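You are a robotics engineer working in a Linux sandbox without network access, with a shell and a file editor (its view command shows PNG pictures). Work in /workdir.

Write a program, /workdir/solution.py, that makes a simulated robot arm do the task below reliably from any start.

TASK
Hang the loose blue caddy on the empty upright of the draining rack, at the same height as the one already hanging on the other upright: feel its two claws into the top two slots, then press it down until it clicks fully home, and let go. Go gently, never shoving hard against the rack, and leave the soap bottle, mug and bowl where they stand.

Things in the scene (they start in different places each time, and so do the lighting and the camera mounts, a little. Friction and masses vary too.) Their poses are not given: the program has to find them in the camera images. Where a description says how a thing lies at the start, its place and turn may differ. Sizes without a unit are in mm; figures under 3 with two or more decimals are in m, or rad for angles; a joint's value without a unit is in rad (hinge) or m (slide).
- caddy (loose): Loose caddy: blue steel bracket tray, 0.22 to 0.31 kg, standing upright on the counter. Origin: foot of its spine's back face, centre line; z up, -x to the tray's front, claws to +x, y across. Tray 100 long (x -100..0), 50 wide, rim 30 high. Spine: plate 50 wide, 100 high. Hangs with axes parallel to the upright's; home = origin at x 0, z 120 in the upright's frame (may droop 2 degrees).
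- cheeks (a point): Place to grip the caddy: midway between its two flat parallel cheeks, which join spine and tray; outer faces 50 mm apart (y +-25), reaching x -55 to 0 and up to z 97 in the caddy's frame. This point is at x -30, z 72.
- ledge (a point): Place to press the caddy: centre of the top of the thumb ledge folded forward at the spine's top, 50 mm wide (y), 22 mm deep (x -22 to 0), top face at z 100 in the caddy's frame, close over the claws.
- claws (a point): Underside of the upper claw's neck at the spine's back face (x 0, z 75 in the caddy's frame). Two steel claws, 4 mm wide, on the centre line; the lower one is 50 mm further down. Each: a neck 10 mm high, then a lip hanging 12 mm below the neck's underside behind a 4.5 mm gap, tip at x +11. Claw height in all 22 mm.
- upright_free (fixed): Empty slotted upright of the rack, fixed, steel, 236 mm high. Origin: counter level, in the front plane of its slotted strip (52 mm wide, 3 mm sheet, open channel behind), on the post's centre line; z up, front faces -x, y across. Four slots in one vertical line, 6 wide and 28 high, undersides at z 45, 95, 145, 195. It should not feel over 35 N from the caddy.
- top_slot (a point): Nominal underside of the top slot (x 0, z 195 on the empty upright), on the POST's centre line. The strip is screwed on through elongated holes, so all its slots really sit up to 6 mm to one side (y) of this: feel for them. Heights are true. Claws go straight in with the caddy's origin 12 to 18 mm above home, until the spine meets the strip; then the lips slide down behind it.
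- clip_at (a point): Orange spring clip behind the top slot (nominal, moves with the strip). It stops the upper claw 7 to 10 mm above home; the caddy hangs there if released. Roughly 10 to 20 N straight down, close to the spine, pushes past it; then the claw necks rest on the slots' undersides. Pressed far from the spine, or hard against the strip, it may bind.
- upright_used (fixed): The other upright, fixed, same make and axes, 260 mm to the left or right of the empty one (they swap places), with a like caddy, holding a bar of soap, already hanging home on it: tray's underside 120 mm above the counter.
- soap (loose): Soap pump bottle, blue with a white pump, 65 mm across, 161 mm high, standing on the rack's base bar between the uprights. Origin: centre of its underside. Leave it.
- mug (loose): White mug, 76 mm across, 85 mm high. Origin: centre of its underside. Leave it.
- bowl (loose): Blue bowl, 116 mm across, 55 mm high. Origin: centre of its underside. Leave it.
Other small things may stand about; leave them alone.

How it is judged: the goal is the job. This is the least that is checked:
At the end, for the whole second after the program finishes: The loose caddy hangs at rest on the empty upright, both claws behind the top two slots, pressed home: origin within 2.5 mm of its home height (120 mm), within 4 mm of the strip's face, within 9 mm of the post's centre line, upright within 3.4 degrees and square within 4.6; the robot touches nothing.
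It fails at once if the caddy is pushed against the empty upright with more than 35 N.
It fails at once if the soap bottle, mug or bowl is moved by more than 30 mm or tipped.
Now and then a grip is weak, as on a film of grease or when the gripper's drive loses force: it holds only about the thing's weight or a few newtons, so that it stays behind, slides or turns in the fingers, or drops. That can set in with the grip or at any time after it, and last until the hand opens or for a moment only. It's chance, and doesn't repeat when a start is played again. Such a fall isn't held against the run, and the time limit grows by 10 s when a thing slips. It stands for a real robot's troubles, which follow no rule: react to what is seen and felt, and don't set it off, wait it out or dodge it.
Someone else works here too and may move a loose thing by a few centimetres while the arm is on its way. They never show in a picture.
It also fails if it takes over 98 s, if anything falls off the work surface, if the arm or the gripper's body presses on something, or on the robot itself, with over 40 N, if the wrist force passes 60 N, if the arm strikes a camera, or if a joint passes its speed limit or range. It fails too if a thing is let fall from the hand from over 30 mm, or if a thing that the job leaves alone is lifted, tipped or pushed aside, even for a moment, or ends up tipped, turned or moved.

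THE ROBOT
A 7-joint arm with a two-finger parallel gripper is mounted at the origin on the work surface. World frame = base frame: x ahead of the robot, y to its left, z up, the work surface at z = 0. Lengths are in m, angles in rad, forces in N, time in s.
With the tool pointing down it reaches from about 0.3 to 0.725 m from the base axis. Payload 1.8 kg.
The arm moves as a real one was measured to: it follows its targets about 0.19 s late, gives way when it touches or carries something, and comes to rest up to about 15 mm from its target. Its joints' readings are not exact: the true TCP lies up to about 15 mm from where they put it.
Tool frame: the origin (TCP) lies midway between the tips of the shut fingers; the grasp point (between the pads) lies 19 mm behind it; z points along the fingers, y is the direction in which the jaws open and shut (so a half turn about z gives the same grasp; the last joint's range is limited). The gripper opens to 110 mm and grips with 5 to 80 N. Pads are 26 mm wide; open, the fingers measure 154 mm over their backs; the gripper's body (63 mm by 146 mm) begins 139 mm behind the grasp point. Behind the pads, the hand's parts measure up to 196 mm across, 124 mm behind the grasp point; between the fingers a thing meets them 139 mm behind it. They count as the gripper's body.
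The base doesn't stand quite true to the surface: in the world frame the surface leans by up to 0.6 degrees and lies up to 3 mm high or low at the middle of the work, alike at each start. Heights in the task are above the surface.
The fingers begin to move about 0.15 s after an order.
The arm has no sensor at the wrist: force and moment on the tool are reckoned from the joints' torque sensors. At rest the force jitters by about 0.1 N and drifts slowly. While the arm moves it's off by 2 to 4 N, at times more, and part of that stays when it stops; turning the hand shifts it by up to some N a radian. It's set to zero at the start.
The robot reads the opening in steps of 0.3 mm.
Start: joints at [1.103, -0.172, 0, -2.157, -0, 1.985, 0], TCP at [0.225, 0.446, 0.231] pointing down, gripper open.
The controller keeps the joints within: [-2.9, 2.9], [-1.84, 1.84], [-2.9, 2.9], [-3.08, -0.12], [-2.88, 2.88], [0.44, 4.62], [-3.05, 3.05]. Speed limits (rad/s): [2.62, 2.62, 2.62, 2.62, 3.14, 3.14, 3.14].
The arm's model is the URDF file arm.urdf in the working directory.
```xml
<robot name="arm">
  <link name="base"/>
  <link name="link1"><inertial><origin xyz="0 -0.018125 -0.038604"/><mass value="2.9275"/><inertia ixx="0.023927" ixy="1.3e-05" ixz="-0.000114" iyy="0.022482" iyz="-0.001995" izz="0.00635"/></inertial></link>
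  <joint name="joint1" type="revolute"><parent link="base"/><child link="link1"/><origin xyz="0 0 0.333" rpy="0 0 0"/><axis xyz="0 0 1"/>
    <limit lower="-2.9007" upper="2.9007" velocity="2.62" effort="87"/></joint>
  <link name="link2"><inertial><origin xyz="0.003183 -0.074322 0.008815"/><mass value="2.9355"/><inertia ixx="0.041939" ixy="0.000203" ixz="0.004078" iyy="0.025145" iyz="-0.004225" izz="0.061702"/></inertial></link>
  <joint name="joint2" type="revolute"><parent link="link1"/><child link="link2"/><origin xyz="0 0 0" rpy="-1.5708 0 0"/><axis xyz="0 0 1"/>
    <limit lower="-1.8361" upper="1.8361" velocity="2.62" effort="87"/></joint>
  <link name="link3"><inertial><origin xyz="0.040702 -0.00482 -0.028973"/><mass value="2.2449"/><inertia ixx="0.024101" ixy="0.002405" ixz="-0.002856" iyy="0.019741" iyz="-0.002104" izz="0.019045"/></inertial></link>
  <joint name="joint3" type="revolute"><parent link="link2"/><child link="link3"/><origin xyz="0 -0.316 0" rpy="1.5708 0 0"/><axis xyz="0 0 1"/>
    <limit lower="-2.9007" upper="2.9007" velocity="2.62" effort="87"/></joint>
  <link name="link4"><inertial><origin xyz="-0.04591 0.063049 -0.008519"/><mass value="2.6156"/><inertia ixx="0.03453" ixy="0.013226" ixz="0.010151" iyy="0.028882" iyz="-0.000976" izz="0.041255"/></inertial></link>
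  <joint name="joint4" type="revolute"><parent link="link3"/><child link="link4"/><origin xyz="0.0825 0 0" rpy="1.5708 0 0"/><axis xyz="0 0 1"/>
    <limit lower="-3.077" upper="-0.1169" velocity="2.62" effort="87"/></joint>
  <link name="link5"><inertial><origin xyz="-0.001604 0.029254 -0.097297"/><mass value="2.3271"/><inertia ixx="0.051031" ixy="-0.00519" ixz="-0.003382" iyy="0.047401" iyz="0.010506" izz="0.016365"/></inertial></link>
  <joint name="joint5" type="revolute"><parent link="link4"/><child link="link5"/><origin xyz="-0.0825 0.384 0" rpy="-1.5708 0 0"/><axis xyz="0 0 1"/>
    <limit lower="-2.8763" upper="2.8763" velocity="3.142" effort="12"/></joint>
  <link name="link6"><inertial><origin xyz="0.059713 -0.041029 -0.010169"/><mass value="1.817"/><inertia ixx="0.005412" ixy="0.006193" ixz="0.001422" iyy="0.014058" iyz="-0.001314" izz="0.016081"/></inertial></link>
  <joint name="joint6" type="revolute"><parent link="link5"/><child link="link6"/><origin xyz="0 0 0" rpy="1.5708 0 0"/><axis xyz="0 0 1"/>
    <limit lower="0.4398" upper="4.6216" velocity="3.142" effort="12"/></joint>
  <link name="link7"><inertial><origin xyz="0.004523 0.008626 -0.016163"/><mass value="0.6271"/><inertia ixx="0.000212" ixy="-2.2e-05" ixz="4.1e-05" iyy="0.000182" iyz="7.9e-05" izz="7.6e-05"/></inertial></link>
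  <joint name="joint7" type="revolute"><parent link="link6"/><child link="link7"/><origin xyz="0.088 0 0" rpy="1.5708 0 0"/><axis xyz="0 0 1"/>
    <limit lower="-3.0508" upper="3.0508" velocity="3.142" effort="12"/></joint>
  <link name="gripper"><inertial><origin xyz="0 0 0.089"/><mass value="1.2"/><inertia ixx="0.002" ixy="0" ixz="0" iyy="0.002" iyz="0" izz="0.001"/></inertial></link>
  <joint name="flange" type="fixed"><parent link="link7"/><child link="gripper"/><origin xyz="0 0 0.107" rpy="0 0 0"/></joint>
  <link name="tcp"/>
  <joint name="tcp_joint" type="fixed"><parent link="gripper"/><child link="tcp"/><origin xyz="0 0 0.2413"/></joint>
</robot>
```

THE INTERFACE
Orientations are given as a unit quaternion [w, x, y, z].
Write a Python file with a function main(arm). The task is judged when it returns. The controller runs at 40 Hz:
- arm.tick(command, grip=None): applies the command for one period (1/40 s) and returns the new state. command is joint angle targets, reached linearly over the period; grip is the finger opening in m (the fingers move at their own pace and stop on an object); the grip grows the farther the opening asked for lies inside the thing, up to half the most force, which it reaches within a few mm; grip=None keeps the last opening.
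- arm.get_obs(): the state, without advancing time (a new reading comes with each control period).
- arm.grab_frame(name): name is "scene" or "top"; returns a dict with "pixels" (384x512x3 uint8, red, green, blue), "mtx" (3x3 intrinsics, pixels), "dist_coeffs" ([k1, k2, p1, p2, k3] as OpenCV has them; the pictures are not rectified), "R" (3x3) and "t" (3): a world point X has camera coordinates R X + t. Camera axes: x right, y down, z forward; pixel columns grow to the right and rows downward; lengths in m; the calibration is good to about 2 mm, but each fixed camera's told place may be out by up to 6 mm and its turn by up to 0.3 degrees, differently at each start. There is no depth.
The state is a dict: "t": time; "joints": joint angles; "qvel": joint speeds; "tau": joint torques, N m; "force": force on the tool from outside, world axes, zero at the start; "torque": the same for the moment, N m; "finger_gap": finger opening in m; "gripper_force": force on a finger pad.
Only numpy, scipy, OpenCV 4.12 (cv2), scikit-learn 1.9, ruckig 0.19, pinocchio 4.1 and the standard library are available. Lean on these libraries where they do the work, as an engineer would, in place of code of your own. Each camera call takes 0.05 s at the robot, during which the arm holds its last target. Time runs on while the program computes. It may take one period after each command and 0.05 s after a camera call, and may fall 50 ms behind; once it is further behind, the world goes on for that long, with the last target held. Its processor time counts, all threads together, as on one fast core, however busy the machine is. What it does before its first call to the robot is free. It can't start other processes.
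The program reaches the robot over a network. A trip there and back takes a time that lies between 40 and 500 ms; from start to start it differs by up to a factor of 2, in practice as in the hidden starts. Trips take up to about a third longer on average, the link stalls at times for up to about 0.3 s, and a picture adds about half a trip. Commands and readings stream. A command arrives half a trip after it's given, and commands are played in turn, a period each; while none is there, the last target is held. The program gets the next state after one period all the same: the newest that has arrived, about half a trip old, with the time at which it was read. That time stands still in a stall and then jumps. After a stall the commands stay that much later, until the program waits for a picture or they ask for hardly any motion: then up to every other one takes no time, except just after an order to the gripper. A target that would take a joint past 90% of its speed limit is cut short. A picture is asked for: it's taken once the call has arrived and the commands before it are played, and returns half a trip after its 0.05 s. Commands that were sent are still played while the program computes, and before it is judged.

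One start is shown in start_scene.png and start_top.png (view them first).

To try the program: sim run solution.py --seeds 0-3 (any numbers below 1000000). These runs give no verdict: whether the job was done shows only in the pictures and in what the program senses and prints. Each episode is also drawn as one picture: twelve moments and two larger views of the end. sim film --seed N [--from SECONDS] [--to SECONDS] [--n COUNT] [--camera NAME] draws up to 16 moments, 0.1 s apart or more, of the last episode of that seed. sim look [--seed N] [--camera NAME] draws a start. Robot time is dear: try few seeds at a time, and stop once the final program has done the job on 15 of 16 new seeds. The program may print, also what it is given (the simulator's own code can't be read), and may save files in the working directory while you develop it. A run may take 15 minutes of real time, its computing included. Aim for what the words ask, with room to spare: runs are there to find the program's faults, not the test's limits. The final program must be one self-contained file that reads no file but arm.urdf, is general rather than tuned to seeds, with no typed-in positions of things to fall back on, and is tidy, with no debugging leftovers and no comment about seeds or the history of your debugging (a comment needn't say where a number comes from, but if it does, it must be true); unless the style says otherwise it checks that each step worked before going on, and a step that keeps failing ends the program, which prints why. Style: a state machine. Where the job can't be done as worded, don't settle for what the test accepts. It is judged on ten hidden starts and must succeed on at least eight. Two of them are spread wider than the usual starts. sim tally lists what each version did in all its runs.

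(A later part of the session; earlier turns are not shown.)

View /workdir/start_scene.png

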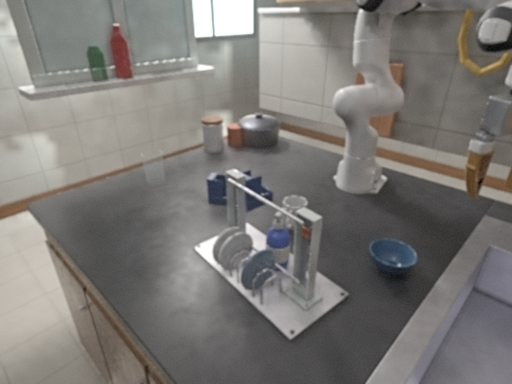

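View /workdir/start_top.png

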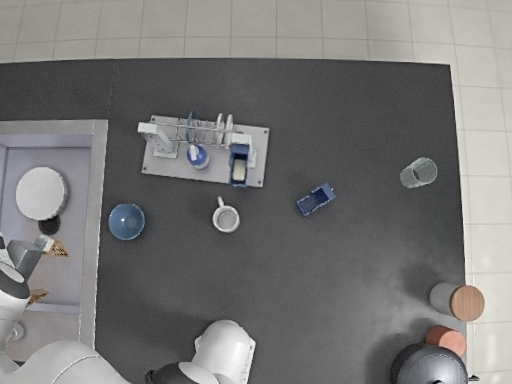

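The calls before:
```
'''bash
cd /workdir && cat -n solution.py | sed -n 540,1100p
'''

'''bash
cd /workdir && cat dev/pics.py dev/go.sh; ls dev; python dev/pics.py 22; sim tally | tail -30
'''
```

```text
   540	        return (self.robot.force - self.rest_force) @ self.upright.rotation
   541	
   542	    def moved(self, seconds):
   543	        """Change of the coordinates over the last stretch of time."""
   544	        return self.now - self.trail[max(-len(self.trail), -1 - round(seconds / DT))]
   545	
   546	    def step(self, goal, force=(0, 0, 0), through=CLAW_TIP):
   547	        """One period towards the goal while pushing with a force through a point of the caddy."""
   548	        robot, axes = self.robot, self.upright.rotation
   549	        free = np.isnan(goal)
   550	        speed = np.where(free, 0, np.clip((goal - self.anchor) / DT, -self.TOP_SPEED, self.TOP_SPEED))
   551	        self.anchor = self.anchor + DT * np.where(free, 8 * (self.now - self.anchor), speed)
   552	        self.anchors.append(self.anchor)
   553	        speed += np.where(free, 0, np.clip(self.GAIN * (self.anchors[0] - self.now), -self.TOP_SPEED, self.TOP_SPEED))
   554	        claw = self.upright * pose(self.anchor[:3], *self.anchor[3:])
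   555	        tool = claw * self.claw.inverse()
   556	        lever = claw.translation - tool.translation
   557	        spin, push = axes @ speed[3:], axes @ force
   558	        robot.target = robot.ik(tool, robot.target)
   559	        speeds = robot.joint_motion(robot.target, np.r_[axes @ speed[:3] - np.cross(spin, lever), spin])
   560	        wrench = np.r_[push, np.cross(lever + axes @ (through - CLAW_TIP), push)]
   561	        if robot.step(robot.drag(speeds, self.CREEP), wrench, dither=True):
   562	            self.trail.append(self.coordinates(robot.tool))
   563	        if np.linalg.norm(self.load) > self.most_load:
   564	            raise Interrupt("back_out", "too much force on the rack")
   565	
   566	
   567	# ---------------------------------------------------------------- the job
   568	
   569	FREE = Feeler.FREE
   570	ALL_FREE = [FREE] * 6
   571	OPEN, AJAR = 92 * MM, 76 * MM
   572	TRAVEL_HEIGHT = 290 * MM        # of the fingertips, clear of the rack
   573	CARRY_HEIGHT = 150 * MM         # of the caddy's underside, clear of the things on the counter
   574	LEANING_REACH = 0.6             # from the base axis, with the hand leaning
   575	LANE = -155 * MM                # the carried caddy keeps this far before the uprights, clear of the hanging one
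   576	LEAN = 4 * DEG                  # tips the upper claw forward, so that it finds its slot alone
   577	SWEEP = 10 * MM                 # to either side of the post's centre line
   578	FEEL_FORCE = 4.5
   579	LEAST_PRESS, MOST_PRESS = 14.0, 22.0
   580	MOST_VISITS = 5
   581	TIME_LIMIT, SLIP_ALLOWANCE = 98.0, 10.0
   582	
   583	
   584	class Job:
   585	    """The state machine: each state is a method that returns the name of the next.
   586	
   587	    survey > look > grasp > carry > sight > touch > search > insert > seat > press > release > verify
   588	    A miss at the slots leads through back_out to sight, a bad grip through put_down to look, a lost
   589	    caddy through recover to look, and a caddy left on the clip through regrip to press.
   590	    """
   591	
   592	    def __init__(self, arm):
   593	        self.robot = Robot(arm)
   594	        self.park = self.robot.tool
   595	        self.state = "survey"
   596	        self.deadline = TIME_LIMIT
   597	        # What has been seen.
   598	        self.corrections = {"top": np.zeros(6), "scene": np.zeros(6)}
   599	        self.rack = self.upright = self.hung = self.caddy = self.free_spot = None
   600	        self.top_eye = self.first_scene = self.scene_blue = self.show_poses = None
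   601	        self.drift = np.zeros(3)        # where the cameras see the hand, less where the joints put it
   602	        self.drift_covariance = None
   603	        # What has been felt.
   604	        self.in_hand = self.feel = None
   605	        self.strip_x = self.post_y = self.home_z = None     # in the feeler's coordinates
   606	        self.slot_y, self.sweep_way = 0.0, 1
   607	        self.bad_grip = self.pressed = False
   608	
   609	    def run(self):
   610	        visits = Counter()
   611	        while self.state != "done":
   612	            visits[self.state] += 1
   613	            if visits[self.state] > MOST_VISITS:
   614	                raise Failure(f"step '{self.state}' keeps failing")
   615	            if self.robot.time > self.deadline:
   616	                raise Failure("out of time")
   617	            print(f"{self.robot.time:5.1f} s  {self.state}")
   618	            try:
   619	                self.state = getattr(self, self.state)()
   620	            except Interrupt as interrupt:
   621	                self.state = self.divert(interrupt.state, str(interrupt))
   622	        print(f"{self.robot.time:5.1f} s  the caddy hangs home")
   623	
   624	    # ---- helpers
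   625	
   626	    @staticmethod
   627	    def divert(state, reason):
   628	        print(f"         {reason}")
   629	        return state
   630	
   631	    def slipped(self):
   632	        self.bad_grip = True
   633	        self.deadline = TIME_LIMIT + SLIP_ALLOWANCE
   634	
   635	    def watch_grip(self):
   636	        """Runs every period while the caddy is held."""
   637	        robot = self.robot
   638	        if robot.state["finger_gap"] < CADDY_WIDTH - 6 * MM:
   639	            self.slipped()
   640	            robot.watch = None
   641	            raise Interrupt("recover", "the caddy has left the fingers")
   642	        if not self.bad_grip and max(state["gripper_force"] for state in robot.recent) < 15:
   643	            self.slipped()
   644	            if self.state in ("carry", "sight"):
   645	                raise Interrupt("put_down", "the grip has gone weak")
   646	            if self.state in ("touch", "search", "insert"):
   647	                raise Interrupt("back_out", "the grip has gone weak")
   648	
   649	    def take_hold(self):
   650	        """Shut the fingers; True if they lie flat on the caddy's cheeks."""
   651	        robot = self.robot
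   652	        robot.close_fingers(CADDY_WIDTH)
   653	        if not CADDY_WIDTH - 5 * MM < robot.state["finger_gap"] < CADDY_WIDTH + 1 * MM:
   654	            return False
   655	        robot.payload, robot.watch, self.bad_grip = CADDY_WEIGHT, self.watch_grip, False
   656	        return True
   657	
   658	    def let_go(self, opening, rise):
   659	        """Open the fingers and draw the hand back along them."""
   660	        robot = self.robot
   661	        robot.payload, robot.watch = 0.0, None
   662	        robot.relax()
   663	        robot.open_fingers(opening)
   664	        robot.move(robot.tool * pose([0, 0, -rise]), speed=0.2)
   665	
   666	    def view(self, name):
   667	        return View(self.robot.picture(name), self.corrections[name])
   668	
   669	    def holding(self, caddy):
   670	        """The tool pose that puts the held caddy at a pose."""
   671	        return caddy * self.in_hand.inverse()
   672	
   673	    def lane_entry(self, point):
   674	        """The tool pose where the way from a point joins the lane along the rack, wide of the rack's ends."""
   675	        y, wide = self.rack.actInv(point)[1], 2 * UPRIGHT_Y + 30 * MM
   676	        if abs(y) > wide:
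   677	            y = np.copysign(max(0.8 * abs(y), wide), y)
   678	        return self.holding(self.rack * pose([LANE, y, CARRY_HEIGHT]))
   679	
   680	    def sighting(self, scene, shapes_at):
   681	        """A sighting of the caddy in the scene camera, without what is hidden, glaring or blue anyway."""
   682	        solids = np.vstack([place(self.rack, RACK), self.hung])
   683	        near_fingers = scene.pixels_near(self.fingers(), 7)
   684	        fingers = np.zeros(scene.grey.shape, np.uint8)
   685	        fingers[near_fingers[:, 1], near_fingers[:, 0]] = at(scene.orange, near_fingers) > 0.5
   686	        glare = np.uint8((scene.grey > self.first_scene.grey + 25) & (scene.grey > 135))
   687	        spoilt = self.scene_blue | scene.teal | (widen(glare, 1) > 0) | (widen(fingers, 4) > 0)
   688	        return Sighting(scene, scene.blue, shapes_at, lambda p: (scene.distance(solids, p) > 1.5) & ~at(spoilt, p))
   689	
   690	    def fingers(self):
   691	        return place(shifted(self.robot.tool, self.drift), finger_shapes(self.robot.state["finger_gap"]))
   692	
   693	    def find_caddy(self, top):
   694	        """The loose caddy, standing on the counter or on the rack's base plate, or None."""
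   695	        fingers = self.fingers()
   696	        caddy = find_standing_caddy(top, self.rack,
   697	                                    lambda p: (top.distance(self.hung, p) > 3) & (top.distance(fingers, p) > 2))
   698	        if caddy is not None:
   699	            x, y, _ = self.rack.actInv(caddy.act(CHEEKS))
   700	            if PLATE_RIM[:, 0].min() < x and abs(y) < PLATE_RIM[:, 1].max():
   701	                caddy = shifted(caddy, [0, 0, PLATE_TOP * MM])
   702	        return caddy
   703	
   704	    def grasp_pose(self):
   705	        """The tool pose on the cheeks: upright if there is room, else leaning away from the rack."""
   706	        solids = np.vstack([RACK, place(self.rack.inverse(), self.hung)])
   707	        for pitch in np.array([0, -15, 15, -30, 30]) * DEG:
   708	            tool = self.caddy * pose(CHEEKS, pitch=pitch) * FLIP * pose(-GRASP_POINT)
   709	            swept = np.vstack([place(self.rack.actInv(tool), HAND - [0, 0, back]) for back in (0, 0.03, 0.06, 0.09)])
   710	            if clearance(swept, solids) > 8 * MM:
   711	                return shifted(tool, -self.drift)
   712	        raise Failure("the caddy stands where the hand cannot get at it")
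   713	
   714	    def hanging_height(self, scene, top=None):
   715	        """How far above home the caddy is seen on the upright, and the doubt of that; None if it is not there."""
   716	        def shapes_at(x):
   717	            claw = pose(CLAW_TIP + [x[0], self.slot_y + x[1], HOME_HEIGHT + x[2]], pitch=x[3])
   718	            return place(self.upright * claw * pose(-CLAW_TIP), CADDY)
   719	
   720	        sightings = [self.sighting(scene, shapes_at)]
   721	        if top:
   722	            sightings.append(Sighting(top, top.blue, shapes_at, lambda p: ~at(top.teal, p)))
   723	        x, covariance, mismatch = fit_outline(sightings, np.zeros(4), [0.7 * MM, 4 * MM, 10 * MM, 1 * DEG], 6)
   724	        print("HANG", x / MM, np.sqrt(np.diag(covariance)) / MM, mismatch)
   725	        return (x[2], np.sqrt(covariance[2, 2])) if mismatch < 0.35 and abs(x[2]) < 20 * MM else None
   726	
   727	    def glimpse(self):
   728	        """Where across its line of sight the scene camera sees the standing caddy, the doubt, and the mismatch."""
   729	        scene, shapes = self.view("scene"), place(self.caddy, CADDY)
   730	        sighting = self.sighting(scene, lambda x: shapes + scene.mount.rotation[:, :2] @ x)
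   731	        x, covariance, mismatch = fit_outline([sighting], np.zeros(2), [20 * MM] * 2, 12)
   732	        print("STAY", x / MM, mismatch)
   733	        return x, np.sqrt(np.diag(covariance)), mismatch
   734	
   735	    def moved_since(self, glimpse):
   736	        """Whether the caddy has moved since a glimpse, as far as the rack lets the scene camera see."""
   737	        before, doubt_before, mismatch_before = glimpse
   738	        if mismatch_before > 0.3:
   739	            return False
   740	        after, doubt, mismatch = self.glimpse()
   741	        shifted_far = np.any(np.abs(after - before) > 4 * MM + 2 * np.hypot(doubt, doubt_before))
   742	        return shifted_far or mismatch_before + 0.2 < mismatch < 1
   743	
   744	    def choose_show_poses(self, scene):
   745	        """Poses before the upright that show the caddy clearly to the scene camera: side on, then square."""
   746	        usable = self.sighting(scene, None).usable
   747	
   748	        def both_ways(spot):
   749	            eye = self.upright.actInv(scene.mount.translation) - spot
   750	            side_on = np.arctan2(eye[1], eye[0]) - np.copysign(80 * DEG, eye[1])
   751	            return [self.upright * pose(spot + CHEEKS, yaw=yaw) * pose(-CHEEKS) for yaw in (side_on, 0)]
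   752	
   753	        def cost(spot):
   754	            clear = np.mean([usable(scene.pixels_near(place(caddy, CADDY), 4)).mean() for caddy in both_ways(spot)])
   755	            return 0.8 * np.linalg.norm(spot - [0, 0, ENTRY_HEIGHT]) - clear
   756	
   757	        return both_ways(min(box((-60, -95, -130), (0,), (140, 175, 210)), key=cost))
   758	
   759	    def holds_when_tugged(self):
   760	        feel, x = self.feel, self.feel.now[0]
   761	        for t in clock(1):
   762	            feel.step(ALL_FREE, [-3 if t < 0.6 else 0, 0, -2], SPINE_MIDDLE)
   763	        print("TUGGED", (x - feel.now[0]) / MM)
   764	        return feel.now[0] > x - 3.5 * MM
   765	
   766	    def judge(self, height, doubt):
   767	        """The next state for a caddy seen hanging; what was felt decides where the camera is in doubt."""
   768	        if height < 4 * MM + (doubt if self.pressed else -doubt):
   769	            return "done"
   770	        return self.divert("regrip", f"the caddy seems to hang {height / MM:.0f} mm high")
   771	
   772	    # ---- states
   773	
   774	    def survey(self):
   775	        """Find the rack, its empty upright and the caddy."""
   776	        top, scene = self.view("top"), self.view("scene")
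   777	        found = find_rack(top, scene)
   778	        if found is None:
   779	            return self.divert("survey", "the rack is not to be seen")
   780	        self.rack, self.corrections = found
   781	        hung = {side: place(self.rack * pose([0, side * UPRIGHT_Y, HOME_HEIGHT]), CADDY) for side in (-1, 1)}
   782	        blueness = {side: at(top.blue, top.pixels_near(shapes, 0.1)).mean() for side, shapes in hung.items()}
   783	        side = min(blueness, key=blueness.get)
   784	        if blueness[-side] < blueness[side] + 0.2:
   785	            return self.divert("survey", "cannot tell which upright is empty")
   786	        self.hung, self.upright = hung[-side], self.rack * pose([0, side * UPRIGHT_Y, 0])
   787	        self.top_eye = top.mount.translation
   788	        self.caddy = self.find_caddy(top)
   789	        if self.caddy is None:
   790	            return self.divert("survey", "the caddy is not to be seen")
   791	        pixels = scene.pixels_near(place(self.caddy, CADDY), 5)
   792	        blue = widen(scene.blue, 1) > 0.3
   793	        blue[pixels[:, 1], pixels[:, 0]] = False
   794	        self.scene_blue, self.first_scene = blue, scene
   795	        self.show_poses = self.choose_show_poses(scene)
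   796	        return "look"
   797	
   798	    def look(self):
   799	        """Hover by the caddy, leaning out of the top camera's way, and see both it and the fingers."""
   800	        robot = self.robot
   801	        middle = self.caddy.act(np.array([-45 * MM, 0, 0]))
< truncated lines 263-297 >
...36	        robot = self.robot
   837	        glimpse = self.glimpse()
   838	        tool = self.grasp_pose()
   839	        awkward = abs(robot.solve(tool, robot.target)[6]) >= robot.LAST_JOINT_RANGE
   840	        if awkward:
   841	            tool = tool * pose(yaw=np.pi)
   842	        above = tool * pose([0, 0, -0.075])
   843	        here = robot.fk(robot.target)
   844	        way = [at_height(above, here.translation[2])] if here.translation[2] > 0.2 else []
   845	        robot.move(*way, above)
   846	        if self.moved_since(glimpse):
   847	            return self.divert("look", "the caddy has been moved")
   848	        if not robot.move(tool, speed=0.1, stop_force=9):
   849	            robot.move(above)
   850	            return self.divert("look", "the fingers met something")
   851	        robot.settle(2 * MM, least=0.15)
   852	        if not self.take_hold():
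   853	            self.let_go(OPEN, 0.075)
   854	            return self.divert("look", "the fingers missed the cheeks")
   855	        grip = FLIP * pose(yaw=np.pi * awkward)
   856	        cheeks = shifted(robot.tool, self.drift).actInv(self.caddy * pose(CHEEKS)) * grip.inverse()
   857	        pitch = np.arctan2(cheeks.rotation[0, 2], cheeks.rotation[2, 2])
   858	        self.in_hand = pose(cheeks.translation * [1, 0, 1], pitch=pitch) * grip * pose(-CHEEKS)
   859	        return "turn" if awkward else "carry"
   860	
   861	    def turn(self):
   862	        """Turn the caddy a little where it stands: as it stood, its grip was beyond the last joint's range."""
   863	        robot, turn = self.robot, pose(CHEEKS, yaw=30 * DEG) * pose(-CHEEKS)
   864	        self.caddy = self.caddy * turn
   865	        robot.move(shifted(self.holding(self.caddy), -self.drift))
   866	        robot.wait(0.2)
   867	        self.let_go(OPEN, 0.085)
   868	        return "look"
   869	
   870	    def carry(self):
   871	        """Lift the caddy and take it along the rack to the empty upright."""
   872	        self.free_spot = self.free_spot or self.caddy
   873	        lifted = self.robot.fk(self.robot.target) * pose([0, 0, -CARRY_HEIGHT])
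   874	        lane = self.lane_entry(self.caddy.translation), self.lane_entry(self.upright.translation)
   875	        self.robot.move(lifted, *lane, self.holding(self.show_poses[0]), speed=0.28)
   876	        return "sight"
   877	
   878	    def sight(self):
   879	        """See the held caddy against the rack: it checks the grip and cancels the arm's and the camera's errors.
   880	
   881	        The unknowns are the hand's shift in the upright's axes, and the caddy's slide and pitch in the fingers.
   882	        """
   883	        robot, axes = self.robot, self.upright.rotation
   884	
   885	        def held(x):
   886	            return self.in_hand * pose(CHEEKS + [x[3], 0, 0], pitch=x[4]) * pose(-CHEEKS)
   887	
   888	        def take_sighting():
   889	            robot.settle(4 * MM, least=0.1)
   890	            scene, tool = self.view("scene"), shifted(robot.tool, self.drift)
   891	            return self.sighting(scene, lambda x: place(tool * held(x), CADDY) + axes @ x[:3])
   892	
   893	        side_on = take_sighting()
   894	        x, _, mismatch = fit_outline([side_on], np.zeros(5), [7 * MM] * 3 + [6 * MM, 15 * DEG], 16)
   895	        print("SIGHT", x[:4] / MM, x[4] / DEG, mismatch)
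   896	        astray = abs(x[4]) > 8 * DEG or x[2] < -14 * MM or np.linalg.norm(x[:4]) > 22 * MM
   897	        if astray or mismatch > 0.25 or self.bad_grip:
   898	            self.slipped()
   899	            self.in_hand = held(x * (mismatch < 0.25))
   900	            return self.divert("put_down", "the caddy is not held as it should be")
   901	        robot.move(self.holding(self.show_poses[1]))
   902	        x, covariance, mismatch = fit_outline([side_on, take_sighting()], x, [7 * MM] * 3 + [6 * MM, 2 * DEG], 5)
   903	        print("SIGHT", x[:4] / MM, x[4] / DEG, np.sqrt(np.diag(covariance)) / MM, mismatch)
   904	        self.in_hand = held(x)
   905	        self.drift = self.drift + axes @ x[:3]
   906	        to_claw = np.c_[np.eye(3), [1, 0, 0], np.cross([0, 1, 0], CLAW_TIP - CHEEKS)]
   907	        self.drift_covariance = to_claw @ covariance @ to_claw.T + np.eye(3) * (1 * MM) ** 2
   908	        return "touch"
   909	
   910	    def touch(self):
   911	        """Touch the strip on the bar below the top slot, which settles what the camera could not see: the depth."""
   912	        robot = self.robot
   913	        self.feel, aim, z = None, shifted(self.upright, -self.drift), ENTRY_HEIGHT + CLAW_TIP[2] - 13 * MM
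   914	        claw = aim * pose([-15 * MM, 0, z], pitch=LEAN)
   915	        if not robot.move(self.holding(claw * pose(-CLAW_TIP)), speed=0.2, stop_force=12):
   916	            return self.divert("back_out", "the caddy met something")
   917	        robot.settle(1.5 * MM, least=0.4)
   918	        feel = self.feel = Feeler(robot, aim, self.in_hand)
   919	        for t in clock(5):
   920	            feel.step([min(feel.now[0] + 10 * MM, 34 * MM), 0, z, 0, LEAN, 0])
   921	            if t > 1.3 and feel.moved(0.5)[0] < 0.8 * MM:
   922	                break
   923	        if feel.now[0] > 24 * MM:
   924	            return self.divert("back_out", "the strip was not felt")
   925	        for _ in clock(0.6):
   926	            feel.step([FREE, 0, z, 0, LEAN, 0], [FEEL_FORCE, 0, 0])
   927	        self.strip_x = feel.now[0]
   928	        error = self.drift_covariance[0] / self.drift_covariance[0, 0] * self.strip_x
   929	        self.drift = self.drift - self.upright.rotation @ error
   930	        self.post_y, self.home_z = error[1], HOME_HEIGHT + CLAW_TIP[2] + error[2]
   931	        print("TOUCH", feel.now / MM, error / MM)
   932	        return "search"
   933	
   934	    def search(self):
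   935	        """Slide the upper claw across the strip until it dips into the slot."""
   936	        feel, z = self.feel, self.home_z + ENTRY_HEIGHT - HOME_HEIGHT
   937	        y = self.post_y - SWEEP
   938	        for _ in clock(3.5):
   939	            feel.step([self.strip_x - 3 * MM, y, z, 0, LEAN, 0])
   940	            if np.abs(feel.now[1:3] - [y, z]).max() < 1 * MM:
   941	                break
   942	        for _ in clock(0.4):
   943	            feel.step([self.strip_x + 2 * MM, y, z, 0, LEAN, 0])
   944	        for t in clock(2.5):
   945	            feel.step([FREE, y, z, 0, LEAN, 0], [FEEL_FORCE, 0, 0])
   946	            if t > 0.5 and feel.now[0] > self.strip_x - 1.5 * MM and feel.moved(0.3)[0] < 0.2 * MM:
   947	                break
   948	        start = len(feel.trail) - 1
   949	        for way, rise in ((1, 0), (-1, 4 * MM), (1, -5 * MM)):
   950	            while way * (feel.now[1] - self.post_y) < SWEEP + 1.5 * MM:
   951	                y += way * 5 * MM * DT
   952	                feel.step([FREE, y, z + rise, 0, LEAN, 0], [FEEL_FORCE, way, 0])
   953	                lately = np.median([past[0] for past in feel.trail[start:][-50:]])
   954	                dipped = feel.now[0] > min(lately + 0.8 * MM, self.strip_x + 2.5 * MM)
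   955	                caught = abs(y - feel.now[1]) > 14 * MM
   956	                if dipped or caught:
   957	                    self.strip_x, self.sweep_way = min(lately, self.strip_x + 1 * MM), way
   958	                    return "insert"
   959	            y = feel.anchor[1] = feel.now[1]
   960	        return self.divert("back_out", "no slot was felt")
   961	
   962	    def insert(self):
   963	        """Keep pushing, and work the caddy up, down and round until both claws are in."""
   964	        feel, way = self.feel, self.sweep_way
   965	        y, z, scan = feel.now[1] + way * 1.5 * MM, feel.now[2], 0.0
   966	        print("SLOT", feel.now / MM)
   967	        for t in clock(9):
   968	            depth = feel.now[0] - self.strip_x
   969	            if depth > 5.5 * MM:
   970	                return "seat"
   971	            if depth < 2.3 * MM or t > 4:
   972	                scan += DT
   973	            height = z + np.interp(scan, [0, 0.3, 2.6, 6.5, 9], [0, 0, -9 * MM, 6 * MM, 0])
   974	            roll = -way * min(2 + t / 5, 3) * DEG * np.sin(2 * np.pi * max(t - 0.5, 0) / 4)
   975	            nudge = -way * 3 * np.sin(2 * np.pi * max(t - 0.3, 0) / 1.3)
   976	            feel.step([FREE, y, height, roll, LEAN, 0], [5.5, nudge, 0])
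   977	        return self.divert("back_out", "the claws would not go in")
   978	
   979	    def seat(self):
   980	        """Bring the spine flat against the strip."""
   981	        feel = self.feel
   982	        z = feel.now[2]
   983	        for t in clock(4):
   984	            pitch = 0.5 * DEG if t < 1.2 else FREE
   985	            feel.step([FREE, FREE, z, FREE, pitch, 0], [7, 0, 0], SPINE_MIDDLE)
   986	            moved = feel.moved(0.4)
   987	            if t > 1.7 and moved[0] < 0.2 * MM and abs(moved[4]) < 0.15 * DEG:
   988	                break
   989	        depth = feel.now[0] - self.strip_x
   990	        print("SEATED", feel.now / MM, depth / MM)
   991	        if abs(depth - CLAW_TIP[0]) > 3.5 * MM:
   992	            return self.divert("back_out", "the spine did not meet the strip")
   993	        self.slot_y = feel.now[1] - self.post_y
   994	        return "press"
   995	
   996	    def press(self):
   997	        """Slide the lips down behind the strip, press past the clip, and tug to feel that they hold."""
   998	        feel = self.feel
   999	        for t in clock(5):
  1000	            force = min(3 + 6 * t, MOST_PRESS)
  1001	            above = feel.now[2] - self.home_z
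  1002	            rock = 30 * MM * np.sin(2 * np.pi * t / 1.5) if t > 1.5 and above > 9 * MM else 0
  1003	            feel.step(ALL_FREE, [np.interp(above, [6 * MM, 10 * MM], [1, 4]), 0, -force], SPINE_MIDDLE + [0, 0, rock])
  1004	            if above < -9 * MM or (above < 4 * MM and force > LEAST_PRESS and feel.moved(0.3)[2] > -0.4 * MM):
  1005	                break
  1006	        print("PRESSED", feel.now / MM, above / MM, force, feel.load)
  1007	        self.pressed = -9 * MM < above < 9.5 * MM and not self.bad_grip and self.holds_when_tugged()
  1008	        if self.pressed:
  1009	            return "release"
  1010	        if above < 9.5 * MM or self.bad_grip:
  1011	            self.robot.relax()
  1012	            seen = self.hanging_height(self.view("scene"))
  1013	            if seen and -5 * MM < seen[0] < 11 * MM:
  1014	                return self.divert("release", "the fingers slid, but the caddy hangs on the upright")
  1015	        return self.divert("back_out", "the claws are not hooked")
  1016	
  1017	    def release(self):
  1018	        """Let go and lift the hand clear."""
  1019	        self.let_go(AJAR, 0.08)
  1020	        return "verify"
  1021	
  1022	    def verify(self):
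  1023	        """See that the caddy hangs at its home height."""
  1024	        seen = self.hanging_height(self.view("scene"))
  1025	        if seen is None:
  1026	            return self.divert("recover", "the caddy is not to be seen on the upright")
  1027	        return self.judge(*seen)
  1028	
  1029	    def regrip(self):
  1030	        """Take the hanging caddy by its cheeks again, to press it once more."""
  1031	        robot = self.robot
  1032	        if robot.time > self.deadline - 14:
  1033	            raise Failure("no time is left to press again")
  1034	        self.in_hand = pose(GRASP_POINT) * FLIP * pose(-CHEEKS)
  1035	        hanging = pose([0, self.slot_y, HOME_HEIGHT + 8 * MM])
  1036	        tool = self.holding(shifted(self.upright * hanging, -self.drift))
  1037	        robot.opening = AJAR
  1038	        robot.move(shifted(tool, [0, 0, 0.11]), shifted(tool, [0, 0, 0.075]))
  1039	        robot.wait(0.2)
  1040	        if not robot.move(tool, speed=0.1, stop_force=9):
  1041	            return self.divert("release", "the fingers met something")
  1042	        robot.settle(2 * MM)
  1043	        if not self.take_hold():
  1044	            return self.divert("release", "the fingers missed the cheeks")
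  1045	        robot.relax()
  1046	        self.feel = Feeler(robot, self.upright, self.in_hand)
  1047	        self.home_z = self.feel.now[2] - 8 * MM
  1048	        return "press"
  1049	
  1050	    def back_out(self):
  1051	        """Draw the claws out of the rack, lifting them over the slots' undersides if they are hooked."""
  1052	        robot, feel = self.robot, self.feel
  1053	        if feel is not None:
  1054	            feel.most_load, x = np.inf, feel.now[0]
  1055	            for t in clock(5):
  1056	                hooked = t > 1 and feel.now[0] > x - 3 * MM
  1057	                feel.step(ALL_FREE, [-5, 0, 6 if hooked else 0])
  1058	                if feel.now[0] < x - 14 * MM:
  1059	                    break
  1060	            else:
  1061	                return self.divert("release", "the claws are hooked after all")
  1062	        robot.relax()
  1063	        clear = shifted(robot.tool, self.upright.rotation @ [-0.03, 0, 0])
  1064	        robot.move(clear, self.holding(self.show_poses[0]), speed=0.2)
  1065	        return "sight"
  1066	
  1067	    def put_down(self):
  1068	        """Stand a badly held caddy where it came from, to grip it anew."""
  1069	        robot = self.robot
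  1070	        self.caddy = self.free_spot
  1071	        tool = shifted(self.holding(self.caddy), -self.drift)
  1072	        here = robot.fk(robot.target)
  1073	        if np.linalg.norm((tool.translation - here.translation)[:2]) > 0.05:
  1074	            over = shifted(tool, [0, 0, CARRY_HEIGHT])
  1075	            way = [at_height(here, max(over.translation[2], here.translation[2])),
  1076	                   self.lane_entry(here.translation), self.lane_entry(self.caddy.translation)]
  1077	            robot.move(*way, over, shifted(tool, [0, 0, 0.07]), speed=0.45)
  1078	        robot.wait(0.2)
  1079	        for _ in range(2):      # the second go makes sure that a stop was the counter and not noise
  1080	            if robot.move(shifted(tool, [0, 0, -10 * MM]), speed=0.08, stop_force=7):
  1081	                robot.wait(0.3)
  1082	                break
  1083	        self.let_go(OPEN, 0.085)
  1084	        return "look"
  1085	
  1086	    def recover(self):
  1087	        """Clear the cameras' view and find out where the caddy is."""
  1088	        robot = self.robot
  1089	        self.let_go(AJAR, max(TRAVEL_HEIGHT - robot.tool.translation[2], 0.01))
  1090	        robot.move(at_height(self.park, TRAVEL_HEIGHT), speed=0.6)
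  1091	        robot.wait(0.2)
  1092	        top = self.view("top")
  1093	        seen = self.hanging_height(self.view("scene"), top)
  1094	        if seen:
  1095	            return self.judge(*seen)
  1096	        self.caddy = self.find_caddy(top)
  1097	        if self.caddy is None:
  1098	            raise Failure("the caddy is not to be seen standing upright")
  1099	        return "look"
  1100
```

```text
import sys,pickle;sys.path.insert(0,'.')
from solution import *
rows=[]
for sd in sys.argv[1:]:
  d=pickle.load(open(f'data/run{sd}.pkl','rb'))
  class A:
    def get_obs(s):return d['log'][0]
  r=Robot(A());out=[]
  for p in d['pics'][2:]:
    v=View(p['frame'],d['corr'][p['name']]);T=r.fk(np.array(p['state']['joints']));u=v.project(T.translation-[0,0,.03 if p['tag'] in('sight','look') else .09]).astype(int)-45;u=np.clip(u,0,[422,294])
    im=cv2.resize(p['frame']['pixels'][u[1]:u[1]+90,u[0]:u[0]+90,::-1],(360,360),interpolation=cv2.INTER_CUBIC)
    for q in v.project(place(T,finger_shapes(p['state']['finger_gap']))): cv2.polylines(im,[cv2.convexHull(((q-u+.5)*4).astype(np.int32))],True,(0,255,0))
    cv2.putText(im,sd+' '+p['tag'],(3,14),0,.5,(0,255,255));out.append(im)
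  out+=[im*0]*(-len(out)%6);rows+=[np.hstack(out[k:k+6]) for k in range(0,len(out),6)]
cv2.imwrite('/tmp/c.png',np.vstack(rows))
cd /workdir; cat solution.py dev/wrap.txt > dev/logged.py; echo "FAULT=${2:-None}" >> dev/logged.py
sim run dev/logged.py --seeds $1 > /tmp/out.txt; cat /tmp/out.txt >> data/all.txt
grep -v -e drawn -e data/r_ /tmp/out.txt | sed -E 's/([0-9]\.[0-9]{2})[0-9]+/\1/g;s/ \(forces smoothed[^)]*\)//' | tr -s ' ' | tr '\n' '|' | sed 's/seed /\n\nseed /g'
python - <<'P'
import re,os
for s,n in re.findall(r'seed (\d+): .*?(data/r_\d+.pkl)',open('/tmp/out.txt').read(),re.S): os.replace(n,f'data/run{s}.pkl')
P
a1.py
a2.py
armlib.py
ba.py
cap.py
e1.txt
e2.txt
ed.py
exp.py
fake.py
fg.py
go.sh
gr.py
id.py
id2.py
kin.py
logged.py
mk.py
ov.py
pics.py
pl.py
plot.py
rs.py
sg.py
th.py
tl.py
tune.py
tv.py
v0.py
v1.py
v2.py
v3.py
val.py
wrap.txt
versions 1-2: 13 runs
version 3, dev/exp.py: 1 runs, on seeds 1; peak wrist force 2 N, highest fall 0 mm, largest shift of a thing to be left alone 0 mm
version 4, dev/logged.py: 1 runs, on seeds 0; peak wrist force 13 N, highest fall 0 mm, largest shift of a thing to be left alone 0 mm
version 5, dev/logged.py: 3 runs, on seeds 1,5,8; peak wrist force 13 N, highest fall 1 mm, largest shift of a thing to be left alone 31 mm
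version 6, dev/logged.py: 4 runs, on seeds 1-2,8-9; peak wrist force 19 N, highest fall 10 mm, largest shift of a thing to be left alone 0 mm
version 7, dev/logged.py: 4 runs, on seeds 1,3,6,10; peak wrist force 14 N, highest fall 5 mm, largest shift of a thing to be left alone 0 mm
version 8, dev/logged.py: 5 runs, on seeds 4,6-7,10-11; peak wrist force 15 N, highest fall 0 mm, largest shift of a thing to be left alone 0 mm
version 9, dev/logged.py: 6 runs, on seeds 12-17; peak wrist force 16 N, highest fall 0 mm, largest shift of a thing to be left alone 0 mm
version 10, dev/logged.py: 1 runs, on seeds 14; peak wrist force 6 N, highest fall 131 mm, largest shift of a thing to be left alone 0 mm
version 11, dev/logged.py: 1 runs, on seeds 17; peak wrist force 20 N, highest fall 0 mm, largest shift of a thing to be left alone 0 mm
version 12, dev/logged.py: 1 runs, on seeds 13; peak wrist force 11 N, highest fall 0 mm, largest shift of a thing to be left alone 0 mm
version 13, dev/logged.py: 1 runs, on seeds 15; peak wrist force 15 N, highest fall 0 mm, largest shift of a thing to be left alone 0 mm
version 14, dev/logged.py: 8 runs, on seeds 18-25; peak wrist force 15 N, highest fall 0 mm, largest shift of a thing to be left alone 0 mm
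The program as it stands hasn't run.
```

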